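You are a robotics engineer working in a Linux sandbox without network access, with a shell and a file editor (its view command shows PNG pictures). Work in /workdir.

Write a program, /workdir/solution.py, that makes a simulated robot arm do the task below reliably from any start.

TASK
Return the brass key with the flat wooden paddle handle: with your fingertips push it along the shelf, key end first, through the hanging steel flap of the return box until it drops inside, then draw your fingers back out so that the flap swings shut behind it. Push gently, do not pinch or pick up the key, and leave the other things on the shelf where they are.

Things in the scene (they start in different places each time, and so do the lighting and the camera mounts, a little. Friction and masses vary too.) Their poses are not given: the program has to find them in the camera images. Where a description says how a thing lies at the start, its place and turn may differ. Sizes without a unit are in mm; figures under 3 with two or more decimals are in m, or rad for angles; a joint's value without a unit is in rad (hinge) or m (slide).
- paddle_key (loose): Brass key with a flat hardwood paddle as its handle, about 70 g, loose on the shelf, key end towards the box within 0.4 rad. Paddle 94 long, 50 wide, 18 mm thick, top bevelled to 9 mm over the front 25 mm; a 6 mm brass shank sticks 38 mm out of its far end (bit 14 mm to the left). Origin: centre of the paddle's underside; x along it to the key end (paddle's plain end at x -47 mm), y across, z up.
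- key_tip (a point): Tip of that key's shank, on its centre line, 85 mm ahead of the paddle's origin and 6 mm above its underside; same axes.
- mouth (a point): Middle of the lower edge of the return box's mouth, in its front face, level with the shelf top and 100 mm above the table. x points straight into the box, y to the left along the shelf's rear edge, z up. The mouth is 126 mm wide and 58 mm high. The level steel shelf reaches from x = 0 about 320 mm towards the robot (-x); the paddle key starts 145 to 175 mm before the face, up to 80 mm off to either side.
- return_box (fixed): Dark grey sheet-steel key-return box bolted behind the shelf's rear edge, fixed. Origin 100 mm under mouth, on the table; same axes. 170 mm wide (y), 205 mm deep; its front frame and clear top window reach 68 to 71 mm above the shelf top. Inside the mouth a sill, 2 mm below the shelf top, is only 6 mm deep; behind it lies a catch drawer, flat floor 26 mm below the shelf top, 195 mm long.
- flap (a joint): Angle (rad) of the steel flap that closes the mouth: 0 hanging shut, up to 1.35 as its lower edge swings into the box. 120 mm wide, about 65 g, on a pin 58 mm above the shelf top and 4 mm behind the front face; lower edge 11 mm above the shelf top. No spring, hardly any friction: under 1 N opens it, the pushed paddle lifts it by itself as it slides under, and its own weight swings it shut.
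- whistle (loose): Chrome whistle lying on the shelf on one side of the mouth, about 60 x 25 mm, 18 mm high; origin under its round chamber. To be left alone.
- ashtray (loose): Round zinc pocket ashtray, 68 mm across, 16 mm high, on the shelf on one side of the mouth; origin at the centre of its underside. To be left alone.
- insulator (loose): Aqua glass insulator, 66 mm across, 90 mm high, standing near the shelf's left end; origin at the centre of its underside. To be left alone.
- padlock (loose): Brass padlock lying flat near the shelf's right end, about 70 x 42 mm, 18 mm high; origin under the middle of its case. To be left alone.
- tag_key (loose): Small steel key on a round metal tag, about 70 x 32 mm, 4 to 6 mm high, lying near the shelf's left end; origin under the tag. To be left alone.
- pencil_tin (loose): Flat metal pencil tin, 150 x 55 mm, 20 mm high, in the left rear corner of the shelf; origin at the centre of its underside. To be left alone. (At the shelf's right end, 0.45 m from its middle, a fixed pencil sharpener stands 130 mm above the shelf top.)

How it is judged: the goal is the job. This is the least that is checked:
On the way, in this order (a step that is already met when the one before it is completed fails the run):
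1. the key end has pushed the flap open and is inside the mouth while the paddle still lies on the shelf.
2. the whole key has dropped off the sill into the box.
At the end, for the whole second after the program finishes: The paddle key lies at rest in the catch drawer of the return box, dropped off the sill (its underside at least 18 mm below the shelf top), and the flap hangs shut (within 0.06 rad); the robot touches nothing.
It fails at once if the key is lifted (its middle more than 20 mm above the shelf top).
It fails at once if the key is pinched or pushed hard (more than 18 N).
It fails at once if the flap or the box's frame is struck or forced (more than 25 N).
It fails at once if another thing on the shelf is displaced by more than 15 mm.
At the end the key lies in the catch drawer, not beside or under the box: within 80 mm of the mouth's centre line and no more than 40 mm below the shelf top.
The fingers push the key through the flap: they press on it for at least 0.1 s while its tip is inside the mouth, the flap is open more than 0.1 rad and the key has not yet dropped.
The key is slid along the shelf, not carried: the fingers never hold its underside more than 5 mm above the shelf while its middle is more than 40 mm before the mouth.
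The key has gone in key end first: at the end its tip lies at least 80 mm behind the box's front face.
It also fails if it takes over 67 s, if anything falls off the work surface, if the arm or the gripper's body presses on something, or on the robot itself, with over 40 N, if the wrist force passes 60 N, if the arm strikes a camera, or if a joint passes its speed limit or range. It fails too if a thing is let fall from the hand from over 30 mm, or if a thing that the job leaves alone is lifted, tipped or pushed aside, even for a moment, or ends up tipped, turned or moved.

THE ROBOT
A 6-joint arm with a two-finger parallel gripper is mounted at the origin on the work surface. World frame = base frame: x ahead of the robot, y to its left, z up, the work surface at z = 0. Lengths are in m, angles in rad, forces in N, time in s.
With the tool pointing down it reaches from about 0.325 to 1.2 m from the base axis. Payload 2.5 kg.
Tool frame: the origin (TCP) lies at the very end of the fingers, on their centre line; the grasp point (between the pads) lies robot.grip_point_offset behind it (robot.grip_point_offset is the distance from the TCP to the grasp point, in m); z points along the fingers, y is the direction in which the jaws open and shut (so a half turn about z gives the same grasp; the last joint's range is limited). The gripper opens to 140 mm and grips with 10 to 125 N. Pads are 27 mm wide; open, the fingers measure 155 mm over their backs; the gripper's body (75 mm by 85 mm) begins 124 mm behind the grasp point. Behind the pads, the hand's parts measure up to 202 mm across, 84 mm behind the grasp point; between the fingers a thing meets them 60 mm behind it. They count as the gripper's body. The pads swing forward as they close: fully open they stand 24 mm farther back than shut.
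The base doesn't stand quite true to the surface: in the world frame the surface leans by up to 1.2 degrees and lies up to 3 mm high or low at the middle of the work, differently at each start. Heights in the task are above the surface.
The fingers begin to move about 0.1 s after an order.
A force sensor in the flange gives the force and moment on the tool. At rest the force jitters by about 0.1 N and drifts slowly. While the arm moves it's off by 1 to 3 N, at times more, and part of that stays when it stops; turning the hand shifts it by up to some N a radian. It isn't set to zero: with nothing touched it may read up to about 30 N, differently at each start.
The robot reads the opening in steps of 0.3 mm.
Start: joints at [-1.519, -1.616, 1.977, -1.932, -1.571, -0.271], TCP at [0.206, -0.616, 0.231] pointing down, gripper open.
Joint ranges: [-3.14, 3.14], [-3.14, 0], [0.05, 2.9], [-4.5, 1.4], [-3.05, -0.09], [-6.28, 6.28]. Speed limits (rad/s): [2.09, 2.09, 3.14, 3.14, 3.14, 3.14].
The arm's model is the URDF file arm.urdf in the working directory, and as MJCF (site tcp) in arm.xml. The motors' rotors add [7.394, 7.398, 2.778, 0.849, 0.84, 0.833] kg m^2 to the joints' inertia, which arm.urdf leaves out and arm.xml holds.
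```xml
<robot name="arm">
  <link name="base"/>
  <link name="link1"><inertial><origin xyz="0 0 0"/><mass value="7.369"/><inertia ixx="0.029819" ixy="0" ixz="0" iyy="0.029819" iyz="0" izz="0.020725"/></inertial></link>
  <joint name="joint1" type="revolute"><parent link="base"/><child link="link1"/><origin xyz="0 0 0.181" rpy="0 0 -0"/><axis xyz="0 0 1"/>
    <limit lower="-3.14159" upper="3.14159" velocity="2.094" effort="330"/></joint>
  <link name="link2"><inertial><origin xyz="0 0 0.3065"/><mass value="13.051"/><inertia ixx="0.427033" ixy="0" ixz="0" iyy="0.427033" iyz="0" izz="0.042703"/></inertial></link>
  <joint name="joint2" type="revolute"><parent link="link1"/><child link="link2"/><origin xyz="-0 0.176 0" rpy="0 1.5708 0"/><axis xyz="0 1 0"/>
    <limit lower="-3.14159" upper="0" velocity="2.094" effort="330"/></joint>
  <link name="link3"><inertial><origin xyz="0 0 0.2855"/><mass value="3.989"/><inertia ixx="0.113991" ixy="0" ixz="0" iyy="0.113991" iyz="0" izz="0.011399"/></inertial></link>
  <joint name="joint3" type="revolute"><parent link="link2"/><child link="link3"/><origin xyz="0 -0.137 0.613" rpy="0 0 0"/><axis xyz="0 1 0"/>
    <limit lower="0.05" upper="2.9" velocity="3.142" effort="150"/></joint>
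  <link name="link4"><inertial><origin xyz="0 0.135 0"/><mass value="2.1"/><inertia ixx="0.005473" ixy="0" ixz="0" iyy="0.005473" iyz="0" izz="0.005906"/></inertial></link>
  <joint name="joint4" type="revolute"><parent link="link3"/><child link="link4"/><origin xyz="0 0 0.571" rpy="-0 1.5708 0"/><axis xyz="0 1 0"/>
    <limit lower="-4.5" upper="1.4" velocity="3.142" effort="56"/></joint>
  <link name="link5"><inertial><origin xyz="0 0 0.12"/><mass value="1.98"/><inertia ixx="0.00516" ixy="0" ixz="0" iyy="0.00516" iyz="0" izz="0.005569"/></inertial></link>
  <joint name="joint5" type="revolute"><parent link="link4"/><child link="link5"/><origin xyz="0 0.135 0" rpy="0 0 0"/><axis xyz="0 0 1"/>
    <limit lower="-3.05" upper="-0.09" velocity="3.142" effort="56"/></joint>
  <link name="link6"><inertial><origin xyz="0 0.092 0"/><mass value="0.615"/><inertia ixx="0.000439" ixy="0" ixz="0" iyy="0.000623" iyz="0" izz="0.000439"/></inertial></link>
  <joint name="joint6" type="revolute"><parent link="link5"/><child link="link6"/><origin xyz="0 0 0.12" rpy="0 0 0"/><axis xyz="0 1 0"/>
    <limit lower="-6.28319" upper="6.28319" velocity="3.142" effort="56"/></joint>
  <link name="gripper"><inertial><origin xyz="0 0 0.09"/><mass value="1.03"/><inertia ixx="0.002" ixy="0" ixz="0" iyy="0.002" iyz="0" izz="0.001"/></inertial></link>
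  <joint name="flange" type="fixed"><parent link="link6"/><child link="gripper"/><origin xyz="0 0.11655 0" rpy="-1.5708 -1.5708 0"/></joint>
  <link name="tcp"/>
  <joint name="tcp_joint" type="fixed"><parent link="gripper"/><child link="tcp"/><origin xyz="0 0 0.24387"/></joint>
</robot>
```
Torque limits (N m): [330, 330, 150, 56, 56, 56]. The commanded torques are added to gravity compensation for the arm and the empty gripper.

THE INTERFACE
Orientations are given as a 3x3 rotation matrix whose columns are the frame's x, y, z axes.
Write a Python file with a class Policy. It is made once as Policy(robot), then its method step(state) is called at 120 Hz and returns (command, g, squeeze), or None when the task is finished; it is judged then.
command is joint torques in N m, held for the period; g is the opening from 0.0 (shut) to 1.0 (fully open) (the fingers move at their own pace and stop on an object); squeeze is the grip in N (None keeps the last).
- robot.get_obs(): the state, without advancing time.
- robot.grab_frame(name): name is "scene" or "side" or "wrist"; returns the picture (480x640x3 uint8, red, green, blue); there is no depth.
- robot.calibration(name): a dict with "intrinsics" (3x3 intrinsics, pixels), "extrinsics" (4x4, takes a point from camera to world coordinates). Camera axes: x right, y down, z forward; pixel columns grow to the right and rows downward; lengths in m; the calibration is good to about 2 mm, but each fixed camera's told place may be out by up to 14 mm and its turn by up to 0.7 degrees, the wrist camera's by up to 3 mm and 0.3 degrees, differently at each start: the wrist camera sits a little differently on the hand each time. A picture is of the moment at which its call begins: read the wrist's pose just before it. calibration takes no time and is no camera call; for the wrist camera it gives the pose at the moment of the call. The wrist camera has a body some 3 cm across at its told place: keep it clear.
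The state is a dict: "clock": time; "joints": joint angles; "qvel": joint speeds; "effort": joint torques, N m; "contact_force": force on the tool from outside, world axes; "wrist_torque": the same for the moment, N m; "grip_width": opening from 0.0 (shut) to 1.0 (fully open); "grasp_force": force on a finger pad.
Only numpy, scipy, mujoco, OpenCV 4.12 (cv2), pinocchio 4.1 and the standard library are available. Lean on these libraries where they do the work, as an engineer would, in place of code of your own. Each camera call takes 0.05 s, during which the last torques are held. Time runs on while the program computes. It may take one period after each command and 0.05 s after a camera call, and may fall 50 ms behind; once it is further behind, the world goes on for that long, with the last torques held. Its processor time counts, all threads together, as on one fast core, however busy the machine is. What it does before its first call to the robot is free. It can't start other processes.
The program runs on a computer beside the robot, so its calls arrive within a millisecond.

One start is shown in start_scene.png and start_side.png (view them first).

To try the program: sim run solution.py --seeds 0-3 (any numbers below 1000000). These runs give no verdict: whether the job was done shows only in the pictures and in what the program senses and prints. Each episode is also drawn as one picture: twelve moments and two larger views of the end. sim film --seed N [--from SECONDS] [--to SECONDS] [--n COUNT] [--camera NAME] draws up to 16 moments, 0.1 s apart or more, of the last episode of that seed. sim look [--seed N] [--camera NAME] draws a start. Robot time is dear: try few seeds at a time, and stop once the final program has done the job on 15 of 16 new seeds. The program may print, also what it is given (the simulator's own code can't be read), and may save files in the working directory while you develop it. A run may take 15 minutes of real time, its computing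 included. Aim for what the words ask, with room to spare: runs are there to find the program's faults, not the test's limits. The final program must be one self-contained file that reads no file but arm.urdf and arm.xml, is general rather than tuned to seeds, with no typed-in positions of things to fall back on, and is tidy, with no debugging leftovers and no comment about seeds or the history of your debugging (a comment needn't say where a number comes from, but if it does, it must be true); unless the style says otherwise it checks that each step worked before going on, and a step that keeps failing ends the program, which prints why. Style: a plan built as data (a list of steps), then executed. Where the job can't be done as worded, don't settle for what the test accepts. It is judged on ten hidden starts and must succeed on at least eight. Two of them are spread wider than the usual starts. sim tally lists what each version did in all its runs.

```bash
cd /workdir; ls -la; cat arm.xml; sim --help; nproc
```

View /workdir/start_scene.png

View /workdir/start_side.png

```text
total 880
drwxr-xr-x  3 agent agent   4096 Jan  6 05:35 .
drwxr-xr-x 23 root  root    4096 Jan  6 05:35 ..
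-rw-r--r--  1 agent agent   2862 Jan  1  1970 arm.urdf
-rw-r--r--  1 agent agent   1916 Jan  1  1970 arm.xml
drwxr-xr-x  2 agent agent   4096 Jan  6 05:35 pics
-rw-r--r--  1 agent agent 474133 Jan  1  1970 start_scene.png
-rw-r--r--  1 agent agent 404076 Jan  1  1970 start_side.png
<mujoco model="arm">
  <compiler angle="radian" eulerseq="XYZ"/>
  <worldbody>
    <body name="link1" pos="0 0 0.181" euler="0 0 -0">
      <joint name="joint1" axis="0 0 1" range="-3.14159 3.14159" armature="7.39"/>
      <inertial pos="0 0 0" mass="7.369" fullinertia="0.029819 0.029819 0.020725 0 0 0"/>
      <body name="link2" pos="-0 0.176 0" euler="0 1.5708 0">
        <joint name="joint2" axis="0 1 0" range="-3.14159 0" armature="7.4"/>
        <inertial pos="0 0 0.3065" mass="13.051" fullinertia="0.427033 0.427033 0.042703 0 0 0"/>
        <body name="link3" pos="0 -0.137 0.613" euler="0 0 0">
          <joint name="joint3" axis="0 1 0" range="0.05 2.9" armature="2.78"/>
          <inertial pos="0 0 0.2855" mass="3.989" fullinertia="0.113991 0.113991 0.011399 0 0 0"/>
          <body name="link4" pos="0 0 0.571" euler="-0 1.5708 0">
            <joint name="joint4" axis="0 1 0" range="-4.5 1.4" armature="0.849"/>
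            <inertial pos="0 0.135 0" mass="2.1" fullinertia="0.005473 0.005473 0.005906 0 0 0"/>
            <body name="link5" pos="0 0.135 0" euler="0 0 0">
              <joint name="joint5" axis="0 0 1" range="-3.05 -0.09" armature="0.84"/>
              <inertial pos="0 0 0.12" mass="1.98" fullinertia="0.00516 0.00516 0.005569 0 0 0"/>
              <body name="link6" pos="0 0 0.12" euler="0 0 0">
                <joint name="joint6" axis="0 1 0" range="-6.28319 6.28319" armature="0.833"/>
                <inertial pos="0 0.092 0" mass="0.615" fullinertia="0.000439 0.000623 0.000439 0 0 0"/>
                <body name="gripper" pos="0 0.11655 0" euler="-1.5708 -1.5708 0">
                  <inertial pos="0 0 0.090" mass="1.03" diaginertia="0.002 0.002 0.001"/>
                  <site name="tcp" pos="0 0 0.24387"/>
                </body>
              </body>
            </body>
          </body>
        </body>
      </body>
    </body>
  </worldbody>
</mujoco>usage: sim [-h] {run,look,film,tally} ...

positional arguments:
  {run,look,film,tally}

options:
  -h, --help            show this help message and exit
4
```

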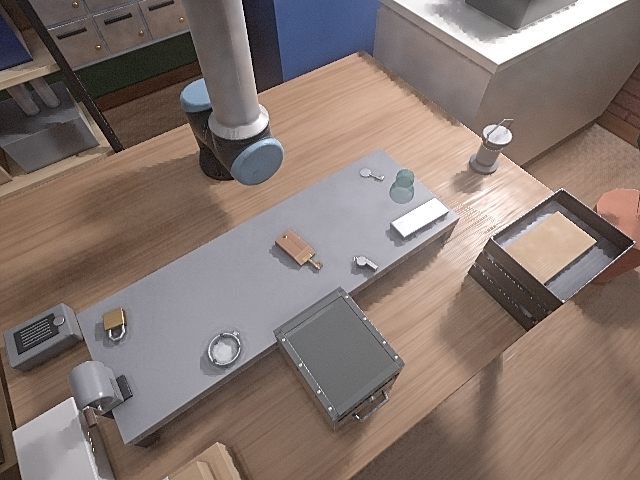

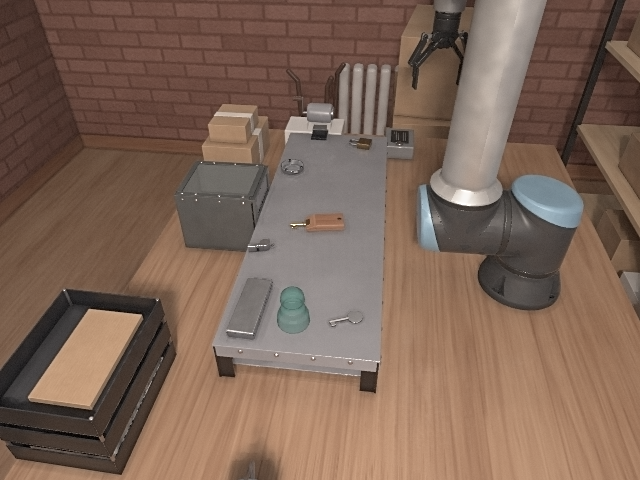

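```bash
cd /workdir; for c in run look film tally; do sim $c --help; done; ls pics; for s in 1 2 3; do sim look --seed $s; done; sim look --seed 1 --camera wrist; python3 -c "import cv2,mujoco;print(mujoco.__version__)"; pip list 2>/dev/null | head -40
```

```text
usage: sim run [-h] [--seeds SEEDS] [--film] program

positional arguments:
  program

options:
  -h, --help     show this help message and exit
  --seeds SEEDS
  --film
usage: sim look [-h] [--seed SEED] [--camera CAMERA]

options:
  -h, --help       show this help message and exit
  --seed SEED
  --camera CAMERA
usage: sim film [-h] [--seed SEED] [--from START] [--to STOP] [--n N]
                [--camera CAMERA]

options:
  -h, --help       show this help message and exit
  --seed SEED
  --from START
  --to STOP
  --n N
  --camera CAMERA
usage: sim tally [-h] [program]

positional arguments:
  program

options:
  -h, --help  show this help message and exit
picture: /workdir/pics/look_1.png
picture: /workdir/pics/look_2.png
picture: /workdir/pics/look_3.png
picture: /workdir/pics/look_4.png
3.10.0
```

```bash
cd /workdir; python3 -c "
import cv2,numpy as np
a=[cv2.imread(f'pics/look_{i}.png') for i in (1,2,3,4)]
print([x.shape for x in a])
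a=[cv2.resize(x,(640,480)) for x in a]
cv2.imwrite('/tmp/a.png',np.vstack([np.hstack(a[:2]),np.hstack(a[2:])]))"
```

View /tmp/a.png

```text
[(480, 640, 3), (480, 640, 3), (480, 640, 3), (480, 640, 3)]
```

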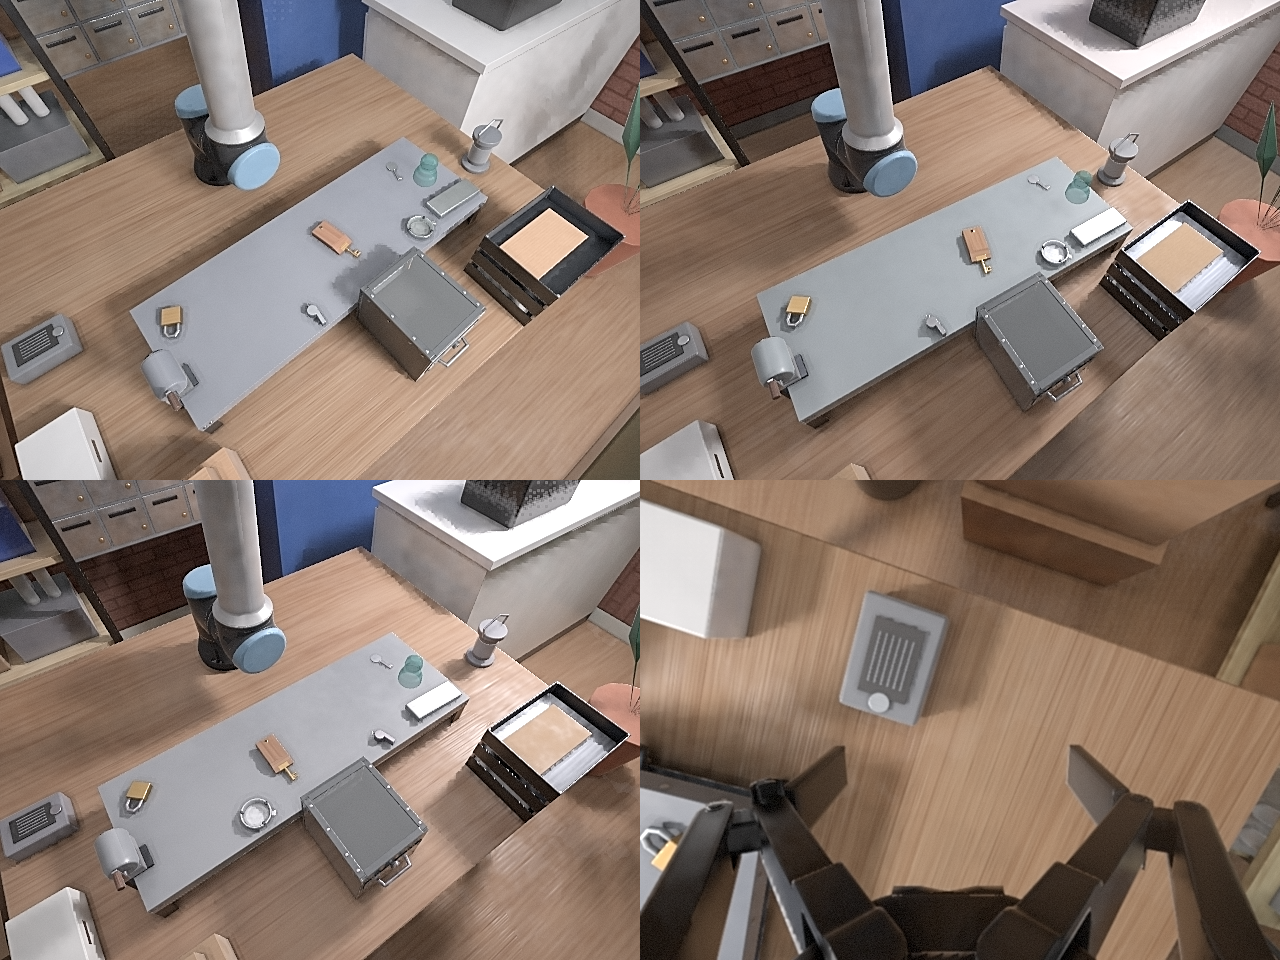

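```bash
cd /workdir; mkdir -p dev; cat > dev/p0.py <<'E'
import numpy as np, pickle, time
np.set_printoptions(precision=4,suppress=True)
class Policy:
    def __init__(s,r):
        s.r=r
        print(r.get_obs(), r.grip_point_offset, [a for a in dir(r) if a[0]!='_'])
        d={}
        for c in ('scene','side','wrist'):
            k=r.calibration(c); print(c,k)
            d[c]=(r.grab_frame(c),k)
        pickle.dump(d,open('/workdir/dev/start_%d.pkl'%int(d['scene'][0].sum()%100000),'wb'))
    def step(s,st): return None
E
sim run dev/p0.py --seeds 0; ls dev pics
```

```text
seed 0: ran (1.45 s)
  peaks (forces smoothed over 0.04 s; joint_speed as a share of its limit): {'wrist_N': 0.42, 'joint_speed': 0.0}
  printed:
    {'clock': 0.0, 'joints': array([-1.519 , -1.616 ,  1.9783, -1.9316, -1.5708, -0.2711]), 'qvel': array([ 0.0009, -0.0005, -0.0019, -0.0008, -0.0015, -0.0001]), 'effort': array([ -0.3531, -39.3263, -44.8524,  -4.3023,  -0.0033,   0.0072]), 'contact_force': array([  6.218 ,  11.5931, -19.3955]), 'wrist_torque': array([ 0.3866, -0.0256,  0.1091]), 'grasp_force': 0.0, 'grip_width': 1.0003857142857142} 0.0188 ['MotionError', 'calibration', 'get_obs', 'grab_frame', 'grip_point_offset']
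    scene {'intrinsics': array([[375.3161,   0.    , 324.4887],
           [  0.    , 375.3161, 245.6318],
           [  0.    ,   0.    ,   1.    ]]), 'extrinsics': array([[ 0.5739,  0.6682, -0.4735,  0.947 ],
           [ 0.8188, -0.4574,  0.347 , -0.2935],
           [ 0.0152, -0.5868, -0.8096,  0.8996],
           [ 0.    ,  0.    ,  0.    ,  1.    ]])}
    side {'intrinsics': array([[487.991 ,   0.    , 311.4211],
           [  0.    , 487.991 , 241.5164],
           [  0.    ,   0.    ,   1.    ]]), 'extrinsics': array([[-0.9815, -0.1241,  0.1458,  0.333 ],
           [-0.1915,  0.6356, -0.7479,  0.9131],
           [ 0.0001, -0.762 , -0.6476,  0.8583],
           [ 0.    ,  0.    ,  0.    ,  1.    ]])}
    wrist {'intrinsics': array([[332.7215,   0.    , 324.2037],
           [  0.    , 332.7215, 237.2568],
           [  0.    ,   0.    ,   1.    ]]), 'extrinsics': array([[-0.9484, -0.3086, -0.073 ,  0.228 ],
           [-0.3171,  0.9232,  0.217 , -0.6902],
           [ 0.0004,  0.229 , -0.9734,  0.455 ],
           [ 0.    ,  0.    ,  0.    ,  1.    ]])}
1 run
dev:
p0.py
start_61430.pkl

pics:
look_1.png
look_2.png
look_3.png
look_4.png
```

```bash
cd /workdir; cat > dev/u.py <<'E'
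import numpy as np, cv2, pickle, glob, mujoco
np.set_printoptions(precision=4,suppress=True)
def proj(k,P):
    T=k['extrinsics'];c=(P-T[:3,3])@T[:3,:3];u=c@k['intrinsics'].T;return u[...,:2]/u[...,2:]
def rect(im,k,z,x0=0.2,x1=1.0,y0=-.55,y1=.55,res=0.001):
    xs=np.arange(x1,x0,-res);ys=np.arange(y1,y0,-res)
    Y,X=np.meshgrid(ys,xs);u=proj(k,np.stack([X,Y,X*0+z],-1)).astype('f4')
    return cv2.remap(im,u[...,0],u[...,1],cv2.INTER_LINEAR)
E
cat > dev/a.py <<'E'
from u import *
d=pickle.load(open(glob.glob('start_*')[0],'rb'))
cv2.imwrite('/tmp/a.png',np.vstack([rect(*d[c],0.1) for c in('scene','side')])[...,::-1])
m=mujoco.MjModel.from_xml_path('../arm.xml');D=mujoco.MjData(m);D.qpos[:]=[-1.519 , -1.616 ,  1.9783, -1.9316, -1.5708, -0.2711];mujoco.mj_forward(m,D)
T=np.eye(4);T[:3,:3]=D.site_xmat[0].reshape(3,3);T[:3,3]=D.site_xpos[0];print(T);print(np.linalg.inv(T)@d['wrist'][1]['extrinsics'])
E
cd dev; python3 a.py
```

View /tmp/a.png

```text
[[ 0.3173 -0.9483 -0.0001  0.2062]
 [-0.9483 -0.3173  0.0015 -0.6158]
 [-0.0014 -0.0004 -1.      0.2304]
 [ 0.      0.      0.      1.    ]]
[[-0.0002 -0.9738 -0.2276  0.0771]
 [ 1.     -0.0004  0.0007  0.0028]
 [-0.0008 -0.2276  0.9738 -0.2248]
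 [ 0.      0.      0.      1.    ]]
```

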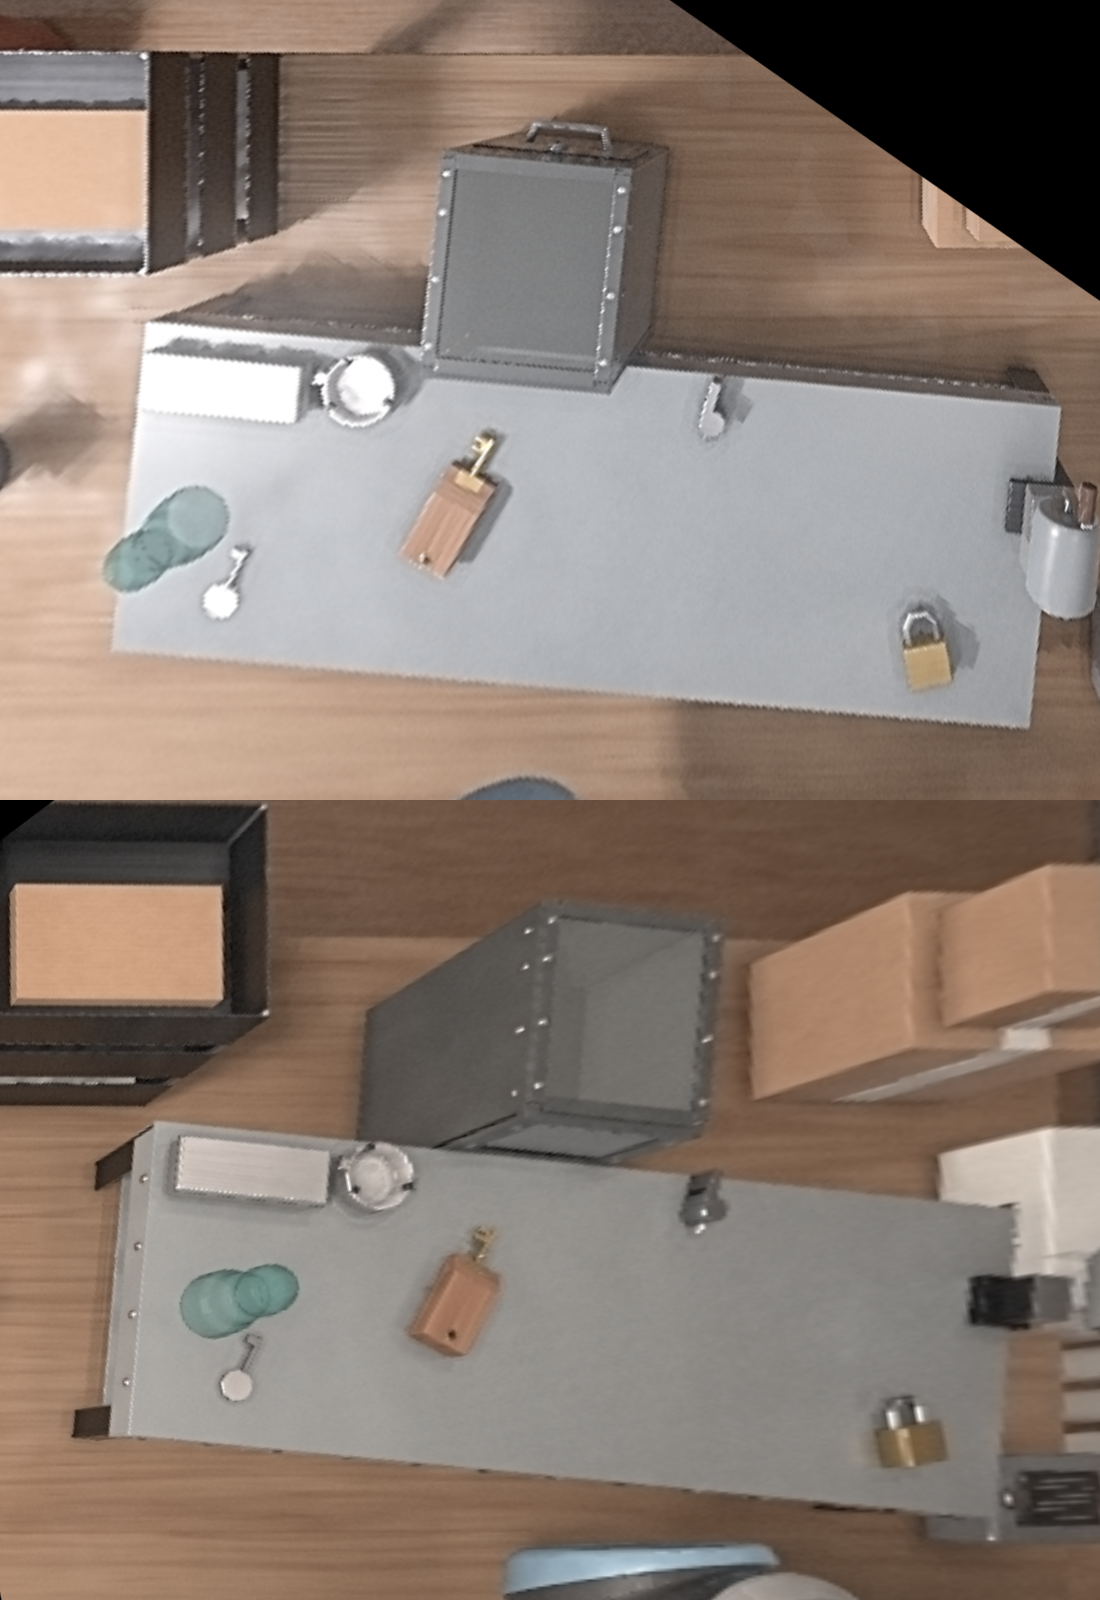

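```bash
cd /workdir; cat > dev/p1.py <<'E'
import numpy as np, pickle, mujoco
from scipy.spatial.transform import Rotation as Rot
np.set_printoptions(precision=4,suppress=True)
DT=1/120
def tool(yaw,tilt):
    return Rot.from_euler('ZY',[yaw,-tilt]).as_matrix()@np.diag([1.,-1,-1])
class Policy:
    def __init__(s,r):
        s.m=mujoco.MjModel.from_xml_path('arm.xml');s.d=mujoco.MjData(s.m)
        s.r=r;s.gen=s.run();s.q=None;s.I=np.zeros(6);s.g=0.19;s.log=[];s.fr=[]
    def fk(s,q):
        s.d.qpos[:]=q;mujoco.mj_kinematics(s.m,s.d);mujoco.mj_comPos(s.m,s.d)
        return s.d.site_xpos[0].copy(),s.d.site_xmat[0].reshape(3,3).copy()
    def ik(s,p,R,q):
        q=q.copy();J=np.zeros((6,6))
        for i in range(100):
            a,B=s.fk(q);e=np.r_[p-a,Rot.from_matrix(R@B.T).as_rotvec()]
            if abs(e).max()<1e-7:break
            mujoco.mj_jacSite(s.m,s.d,J[:3],J[3:],0);dq=np.linalg.solve(J,e);q+=dq*min(1,.2/abs(dq).max())
        return q
    def mj(s,p,R,T):
        q0=s.q.copy();q1=s.ik(np.array(p),R,q0);t0=s.st['clock'];print(q1)
        while True:
            u=min(1,(s.st['clock']-t0)/T);D=q1-q0
            s.q=q0+D*(10*u**3-15*u**4+6*u**5);s.v=D*30*(u*(1-u))**2/T;s.a=D*(60*u-180*u*u+120*u**3)/T/T
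            yield
            if u>=1:break
        for i in range(30):yield
    def snap(s,c):
        o=s.r.get_obs();k=s.r.calibration(c);s.fr.append((c,s.r.grab_frame(c),k,s.fk(o['joints']),o))
        yield
    def run(s):
        yield from s.snap('scene');yield from s.snap('side')
        p,R=s.fk(s.q)
        yield from s.mj(p+[0,0,.1],R,.7)
        yield from s.mj([.55,0,.33],tool(0,.23),2)
        yield from s.snap('wrist')
        yield from s.mj([.56,0.03,.19],tool(0,.45),1.2)
        yield from s.snap('wrist');yield from s.snap('side')
        yield from s.mj([.60,0.03,.22],tool(0,.23),1.)
        yield from s.snap('wrist')
        pickle.dump((s.fr,s.log),open('/workdir/dev/v_%d.pkl'%int(s.fr[0][2]['extrinsics'][0,3]*1e5),'wb'))
    def step(s,st):
        s.st=st
        if s.q is None:s.q=st['joints'].copy();s.v=np.zeros(6);s.a=np.zeros(6)
        try:next(s.gen)
        except StopIteration:return None
        st=s.r.get_obs()
        s.d.qpos[:]=st['joints'];s.d.qvel[:]=s.v;s.m.opt.gravity[:]=0
        e=s.q-st['joints'];s.I+=e*DT;w=30
        s.d.qacc[:]=s.a+w*w*e+1.6*w*(s.v-st['qvel'])+w*w*5*s.I
        mujoco.mj_inverse(s.m,s.d);t=s.d.qfrc_inverse.copy()
        s.log.append(np.r_[st['clock'],e,s.v,st['qvel'],t,st['contact_force'],s.fk(s.q)[0]-s.fk(st['joints'])[0],s.a,st['joints']])
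        return t,s.g,20
E
sim run dev/p1.py --seeds 0-2; cd dev; cat > a.py <<'E'
from u import *
R=[]
for f in sorted(glob.glob('v_*')):
    fr,log=pickle.load(open(f,'rb'));print(f)
    R.append(np.hstack([x[1] for x in fr if x[0]=='wrist']))
cv2.imwrite('/tmp/a.png',np.vstack(R)[...,::-1])
L=np.array(log)
np.set_printoptions(precision=2,linewidth=200)
for l in L[::12]:print(l[:1],l[28:31]*1e3,l[7:13],l[19:25],l[25:28])
E
python3 a.py; python3 -c "import matplotlib"
```

View /tmp/a.png

```text
seed 0: ran (7.58 s)
  peaks (forces smoothed over 0.04 s; joint_speed as a share of its limit): {'wrist_N': 2.16, 'joint_speed': 0.51}
  printed:
    [-1.519  -1.662   1.839  -1.7461 -1.5708 -0.2711]
    [-0.3811 -1.9863  2.1382 -1.9367 -1.4859 -0.372 ]
    [-0.3706 -1.9782  2.4878 -2.5035 -1.4126 -0.3366]
    [-0.2842 -1.8194  2.235  -2.2075 -1.5068 -0.2771]
seed 1: ran (7.58 s)
  peaks (forces smoothed over 0.04 s; joint_speed as a share of its limit): {'wrist_N': 2.13, 'joint_speed': 0.51}
  printed:
    [-1.519  -1.662   1.8389 -1.7462 -1.5708 -0.271 ]
    [-0.3811 -1.9863  2.1382 -1.9367 -1.4859 -0.372 ]
    [-0.3706 -1.9782  2.4878 -2.5035 -1.4126 -0.3366]
    [-0.2842 -1.8194  2.235  -2.2075 -1.5068 -0.2771]
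seed 2: ran (7.58 s)
  peaks (forces smoothed over 0.04 s; joint_speed as a share of its limit): {'wrist_N': 2.13, 'joint_speed': 0.51}
  printed:
    [-1.519  -1.662   1.8389 -1.7461 -1.5708 -0.271 ]
    [-0.3811 -1.9863  2.1382 -1.9367 -1.4859 -0.372 ]
    [-0.3706 -1.9782  2.4878 -2.5035 -1.4126 -0.3366]
    [-0.2842 -1.8194  2.235  -2.2075 -1.5068 -0.2771]
seed 0 drawn, picture: /workdir/pics/film_4_0.png
seed 1 drawn, picture: /workdir/pics/film_4_1.png
seed 2 drawn, picture: /workdir/pics/film_4_2.png
3 run
v_91349.pkl
v_94698.pkl
v_94902.pkl
[0.05] [ 0.    0.02 -0.02] [0. 0. 0. 0. 0. 0.] [1.14 0.34 0.39 0.04 0.   0.  ] [  1.61 -11.29  -4.83]
[0.2] [ 0.01 -0.    0.07] [ 0.   -0.02 -0.07  0.09  0.    0.  ] [ 0.28 -7.59 -7.8   1.15 -0.04  0.  ] [  1.85 -11.25  -7.49]
[0.3] [ 0.05  0.06 -0.05] [ 0.   -0.07 -0.22  0.3   0.    0.  ] [  0.59 -10.6   -9.68   1.44  -0.04   0.04] [  1.7  -10.62  -7.11]
[0.4] [-0.02  0.05 -0.07] [ 0.   -0.11 -0.35  0.46  0.    0.  ] [-0.11 -5.24 -4.96  0.8   0.   -0.03] [  2.2  -11.21  -5.52]
[0.5] [ 0.03  0.06 -0.05] [ 0.   -0.12 -0.37  0.49  0.    0.  ] [-0.05  2.01  2.57  0.   -0.03 -0.03] [  1.49 -10.55  -4.55]
[0.6] [-0.01 -0.01  0.03] [ 0.   -0.09 -0.27  0.36  0.    0.  ] [ 0.2   8.96  7.83 -0.94  0.01 -0.01] [  1.9  -10.93  -4.22]
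[0.7] [-0.   -0.01  0.05] [ 0.   -0.04 -0.12  0.15  0.    0.  ] [-0.69  8.31  8.93 -1.17  0.03 -0.06] [  1.56 -11.19  -4.45]
[0.8] [ 0.01 -0.05  0.12] [ 0. -0. -0.  0.  0.  0.] [ 0.16  1.69  1.85 -0.25  0.01  0.02] [  1.48 -10.96  -5.17]
[0.9] [-0.   -0.   -0.04] [ 0. -0. -0.  0.  0.  0.] [0.16 0.24 0.11 0.02 0.13 0.03] [  1.33 -10.88  -5.72]
[1.] [ 0.03  0.03 -0.06] [ 0. -0. -0.  0.  0.  0.] [ 0.19  1.47  0.35  0.1  -0.09  0.01] [  1.33 -10.74  -5.22]
[1.1] [-0.02  0.   -0.04] [ 0. -0.  0. -0.  0. -0.] [ 2.   -1.16 -0.28 -0.11  0.11  0.01] [  1.05 -11.02  -5.49]
[1.2] [ 0.    0.01 -0.01] [ 0.06 -0.02  0.02 -0.01  0.   -0.01] [ 8.96 -5.15  0.48 -0.1   0.17  0.03] [  0.53 -11.34  -4.99]
[1.3] [-0.02  0.03 -0.04] [ 0.17 -0.05  0.04 -0.03  0.01 -0.02] [15.1  -6.76  1.38 -0.13  0.41 -0.1 ] [ -0.14 -11.77  -3.81]
[1.4] [-0.  0.  0.] [ 0.32 -0.09  0.08 -0.05  0.02 -0.03] [18.41 -9.81  1.72 -0.15  0.28 -0.19] [  0.74 -12.15  -5.41]
[1.5] [-0.   -0.01 -0.  ] [ 0.48 -0.14  0.13 -0.08  0.04 -0.04] [19.8  -8.57  1.79 -0.19  0.33 -0.18] [  0.43 -12.29  -5.5 ]
[1.6] [ 0.02 -0.02  0.05] [ 0.64 -0.18  0.17 -0.11  0.05 -0.06] [18.85 -8.16  2.46 -0.08  0.32 -0.12] [  0.17 -10.73  -6.11]
[1.7] [-0.01 -0.01 -0.01] [ 0.79 -0.22  0.21 -0.13  0.06 -0.07] [16.68 -7.28  2.58 -0.03  0.18 -0.18] [  0.61 -12.67  -5.44]
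[1.8] [0.05 0.03 0.02] [ 0.91 -0.26  0.24 -0.15  0.07 -0.08] [15.57 -7.32  1.97 -0.08  0.16 -0.09] [  1.48 -10.36  -3.42]
[1.9] [ 0.03  0.01 -0.  ] [ 1.   -0.29  0.26 -0.17  0.07 -0.09] [11.44 -5.44  1.66 -0.06  0.04 -0.06] [  4.1  -10.24  -3.55]
[2.] [0.03 0.03 0.01] [ 1.05 -0.3   0.28 -0.18  0.08 -0.09] [ 7.4  -2.99  1.26  0.12 -0.09 -0.01] [ 3.95 -9.49 -5.35]
[2.1] [ 0.02  0.01 -0.  ] [ 1.07 -0.3   0.28 -0.18  0.08 -0.09] [ 2.81 -1.98  0.99  0.05 -0.07 -0.08] [ 4.3  -8.37 -4.77]
[2.2] [0.03 0.02 0.02] [ 1.03 -0.29  0.27 -0.17  0.08 -0.09] [-0.48 -0.32  0.35  0.02 -0.11 -0.  ] [ 5.68 -6.56 -6.03]
[2.3] [0.03 0.01 0.01] [ 0.96 -0.27  0.25 -0.16  0.07 -0.09] [-5.83  2.73 -0.87 -0.05 -0.29 -0.01] [ 5.54 -6.19 -4.  ]
[2.4] [-0.01 -0.02 -0.03] [ 0.85 -0.24  0.22 -0.14  0.06 -0.08] [-8.33  5.04 -0.27  0.15 -0.33  0.1 ] [ 4.12 -6.59 -2.92]
[2.5] [-0.   -0.03  0.03] [ 0.72 -0.2   0.19 -0.12  0.05 -0.06] [-11.76   5.81  -1.29   0.05  -0.37   0.11] [ 3.91 -4.46 -4.45]
[2.6] [-0.03 -0.01 -0.04] [ 0.56 -0.16  0.15 -0.09  0.04 -0.05] [-12.15   5.55  -2.75   0.03  -0.22   0.09] [ 2.48 -4.04 -4.02]
[2.7] [-0.02 -0.04 -0.03] [ 0.4  -0.11  0.1  -0.07  0.03 -0.04] [-14.88   7.59  -1.44   0.11  -0.32   0.08] [ 2.35 -4.93 -3.39]
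[2.8] [-0.02 -0.04 -0.02] [ 0.24 -0.07  0.06 -0.04  0.02 -0.02] [-12.79   6.55  -1.65   0.08  -0.32   0.21] [ 2.3  -4.53 -3.58]
[2.9] [-0.01 -0.04 -0.01] [ 0.11 -0.03  0.03 -0.02  0.01 -0.01] [-9.74  3.59 -1.39  0.03 -0.2   0.02] [ 1.69 -4.5  -4.39]
[3.] [ 0.02 -0.09  0.02] [ 0.02 -0.01  0.01 -0.    0.   -0.  ] [-6.42  1.54 -1.46 -0.05 -0.09 -0.05] [ 1.85 -5.54 -4.05]
[3.1] [-0.01 -0.04  0.02] [ 0. -0.  0. -0.  0. -0.] [ 0.2  -1.01  0.65  0.13  0.04 -0.04] [ 2.24 -5.54 -3.5 ]
[3.2] [ 0.01 -0.07  0.02] [ 0. -0.  0. -0.  0. -0.] [-0.25 -1.49 -0.28 -0.01 -0.05  0.04] [ 2.73 -5.53 -3.89]
[3.3] [ 0.01 -0.03  0.02] [ 0. -0.  0. -0.  0. -0.] [-0.02 -0.28  0.1  -0.    0.04  0.12] [ 2.31 -6.17 -3.69]
[3.45] [-0.02 -0.01 -0.08] [ 0.    0.    0.02 -0.03  0.    0.  ] [ 1.55 -0.84  2.93 -0.86  0.11  0.06] [ 2.27 -5.39 -3.14]
[3.55] [0.   0.02 0.01] [ 0.    0.    0.11 -0.19  0.02  0.01] [ 0.43  1.39  6.52 -1.54  0.29  0.11] [ 3.05 -4.95 -3.52]
[3.65] [0.02 0.02 0.  ] [ 0.01  0.01  0.25 -0.4   0.05  0.03] [ 1.15  2.39  7.95 -1.78  0.34  0.02] [ 2.04 -5.65 -3.4 ]
[3.75] [ 0.04 -0.04  0.08] [ 0.01  0.01  0.38 -0.62  0.08  0.04] [ 1.29  1.49  7.46 -1.65  0.33  0.11] [ 3.63 -5.35 -3.19]
[3.85] [ 0.04 -0.02  0.03] [ 0.01  0.01  0.49 -0.79  0.1   0.05] [ 0.1  -0.52  4.59 -1.42  0.24  0.2 ] [ 3.06 -5.51 -3.42]
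[3.95] [0.04 0.02 0.01] [ 0.02  0.01  0.54 -0.88  0.11  0.05] [ 0.91 -0.95  2.31 -0.73  0.09  0.04] [ 0.94 -6.07 -5.15]
[4.05] [0.03 0.   0.03] [ 0.02  0.01  0.54 -0.87  0.11  0.05] [-0.61 -1.29 -1.31 -0.19 -0.06 -0.04] [ 2.16 -4.95 -3.57]
[4.15] [ 0.01  0.01 -0.02] [ 0.01  0.01  0.47 -0.77  0.1   0.05] [-0.36  0.13 -3.84  0.59 -0.09 -0.04] [ 1.91 -5.71 -3.47]
[4.25] [-0.03  0.02 -0.01] [ 0.01  0.01  0.36 -0.59  0.08  0.04] [ 0.4  -0.22 -5.19  1.25 -0.21 -0.16] [ 1.19 -6.11 -4.22]
[4.35] [-0.05  0.04 -0.06] [ 0.01  0.01  0.23 -0.37  0.05  0.02] [-0.65 -1.22 -6.46  1.44 -0.21 -0.08] [ 0.87 -5.32 -3.9 ]
[4.45] [-0.04  0.01 -0.03] [ 0.    0.    0.09 -0.15  0.02  0.01] [-0.24 -0.67 -6.01  1.17 -0.18 -0.11] [ 1.06 -6.1  -3.95]
[4.55] [-0.03  0.03 -0.02] [ 0.    0.    0.01 -0.02  0.    0.  ] [ 0.35 -1.32 -1.65  0.53  0.03 -0.02] [ 1.56 -5.64 -3.64]
[4.65] [-0.   -0.01  0.03] [ 0.  0.  0. -0.  0.  0.] [ 0.22 -1.   -0.2  -0.03  0.13 -0.01] [ 1.59 -6.12 -3.23]
[4.75] [-0.02 -0.   -0.01] [ 0.  0.  0. -0.  0.  0.] [-0.    0.07  0.36  0.05 -0.01 -0.06] [ 1.73 -5.58 -3.23]
[4.9] [-0.04 -0.1  -0.1 ] [ 0.  0.  0. -0.  0.  0.] [-2.44  3.53  0.26  0.37 -0.31  0.21] [ 1.48 -5.97 -2.97]
[5.05] [ 0.03 -0.    0.05] [ 0.02  0.03 -0.04  0.05 -0.02  0.01] [ 2.37  7.25 -4.93  1.01 -0.43  0.25] [ 0.7  -5.65 -3.26]
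[5.15] [-0.06 -0.05 -0.09] [ 0.06  0.11 -0.17  0.2  -0.06  0.04] [ 2.8  10.05 -7.45  1.36 -0.37  0.39] [ 0.84 -5.45 -3.11]
[5.25] [-0.03 -0.03 -0.05] [ 0.11  0.2  -0.31  0.37 -0.12  0.07] [ 3.64  9.73 -6.42  1.37 -0.46  0.26] [ 0.24 -5.05 -4.74]
[5.35] [-0.04 -0.01 -0.04] [ 0.14  0.27 -0.42  0.5  -0.16  0.1 ] [ 2.48  6.22 -3.95  1.03 -0.3   0.21] [ 0.87 -6.8  -3.98]
[5.45] [-0.01  0.03 -0.02] [ 0.16  0.3  -0.47  0.55 -0.18  0.11] [ 1.83  0.55 -1.67  0.33 -0.1   0.07] [ 1.61 -6.05 -3.94]
[5.55] [ 0.01  0.01 -0.01] [ 0.15  0.28 -0.45  0.52 -0.17  0.11] [-0.82 -1.91  2.42 -0.29  0.13  0.04] [ 2.78 -5.8  -3.61]
[5.65] [-0.02 -0.01  0.02] [ 0.12  0.22 -0.36  0.42 -0.13  0.08] [-2.54 -6.18  5.65 -0.67  0.22 -0.12] [ 3.05 -5.45 -4.87]
[5.75] [-0.    0.01 -0.02] [ 0.07  0.14 -0.22  0.26 -0.08  0.05] [-2.29 -8.27  6.43 -1.11  0.3  -0.2 ] [ 3.41 -5.05 -3.72]
[5.85] [0.02 0.03 0.01] [ 0.03  0.05 -0.08  0.09 -0.03  0.02] [-2.03 -8.07  5.23 -0.89  0.25 -0.17] [ 2.72 -5.72 -4.16]
[5.95] [ 0.02 -0.01 -0.  ] [ 0.  0. -0.  0. -0.  0.] [-1.11 -2.31  0.59 -0.26 -0.02  0.01] [ 1.93 -5.29 -4.48]
[6.05] [0.01 0.01 0.02] [ 0.  0. -0.  0. -0.  0.] [ 0.68 -0.62  0.56 -0.1   0.02 -0.01] [ 1.8  -5.33 -4.3 ]
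[6.15] [-0.02 -0.02  0.01] [ 0.  0. -0.  0. -0.  0.] [-0.47  0.45  0.15  0.07 -0.05  0.07] [ 1.69 -5.37 -4.37]
Traceback (most recent call last):
  File "<string>", line 1, in <module>
    import matplotlib
ModuleNotFoundError: No module named 'matplotlib'
```

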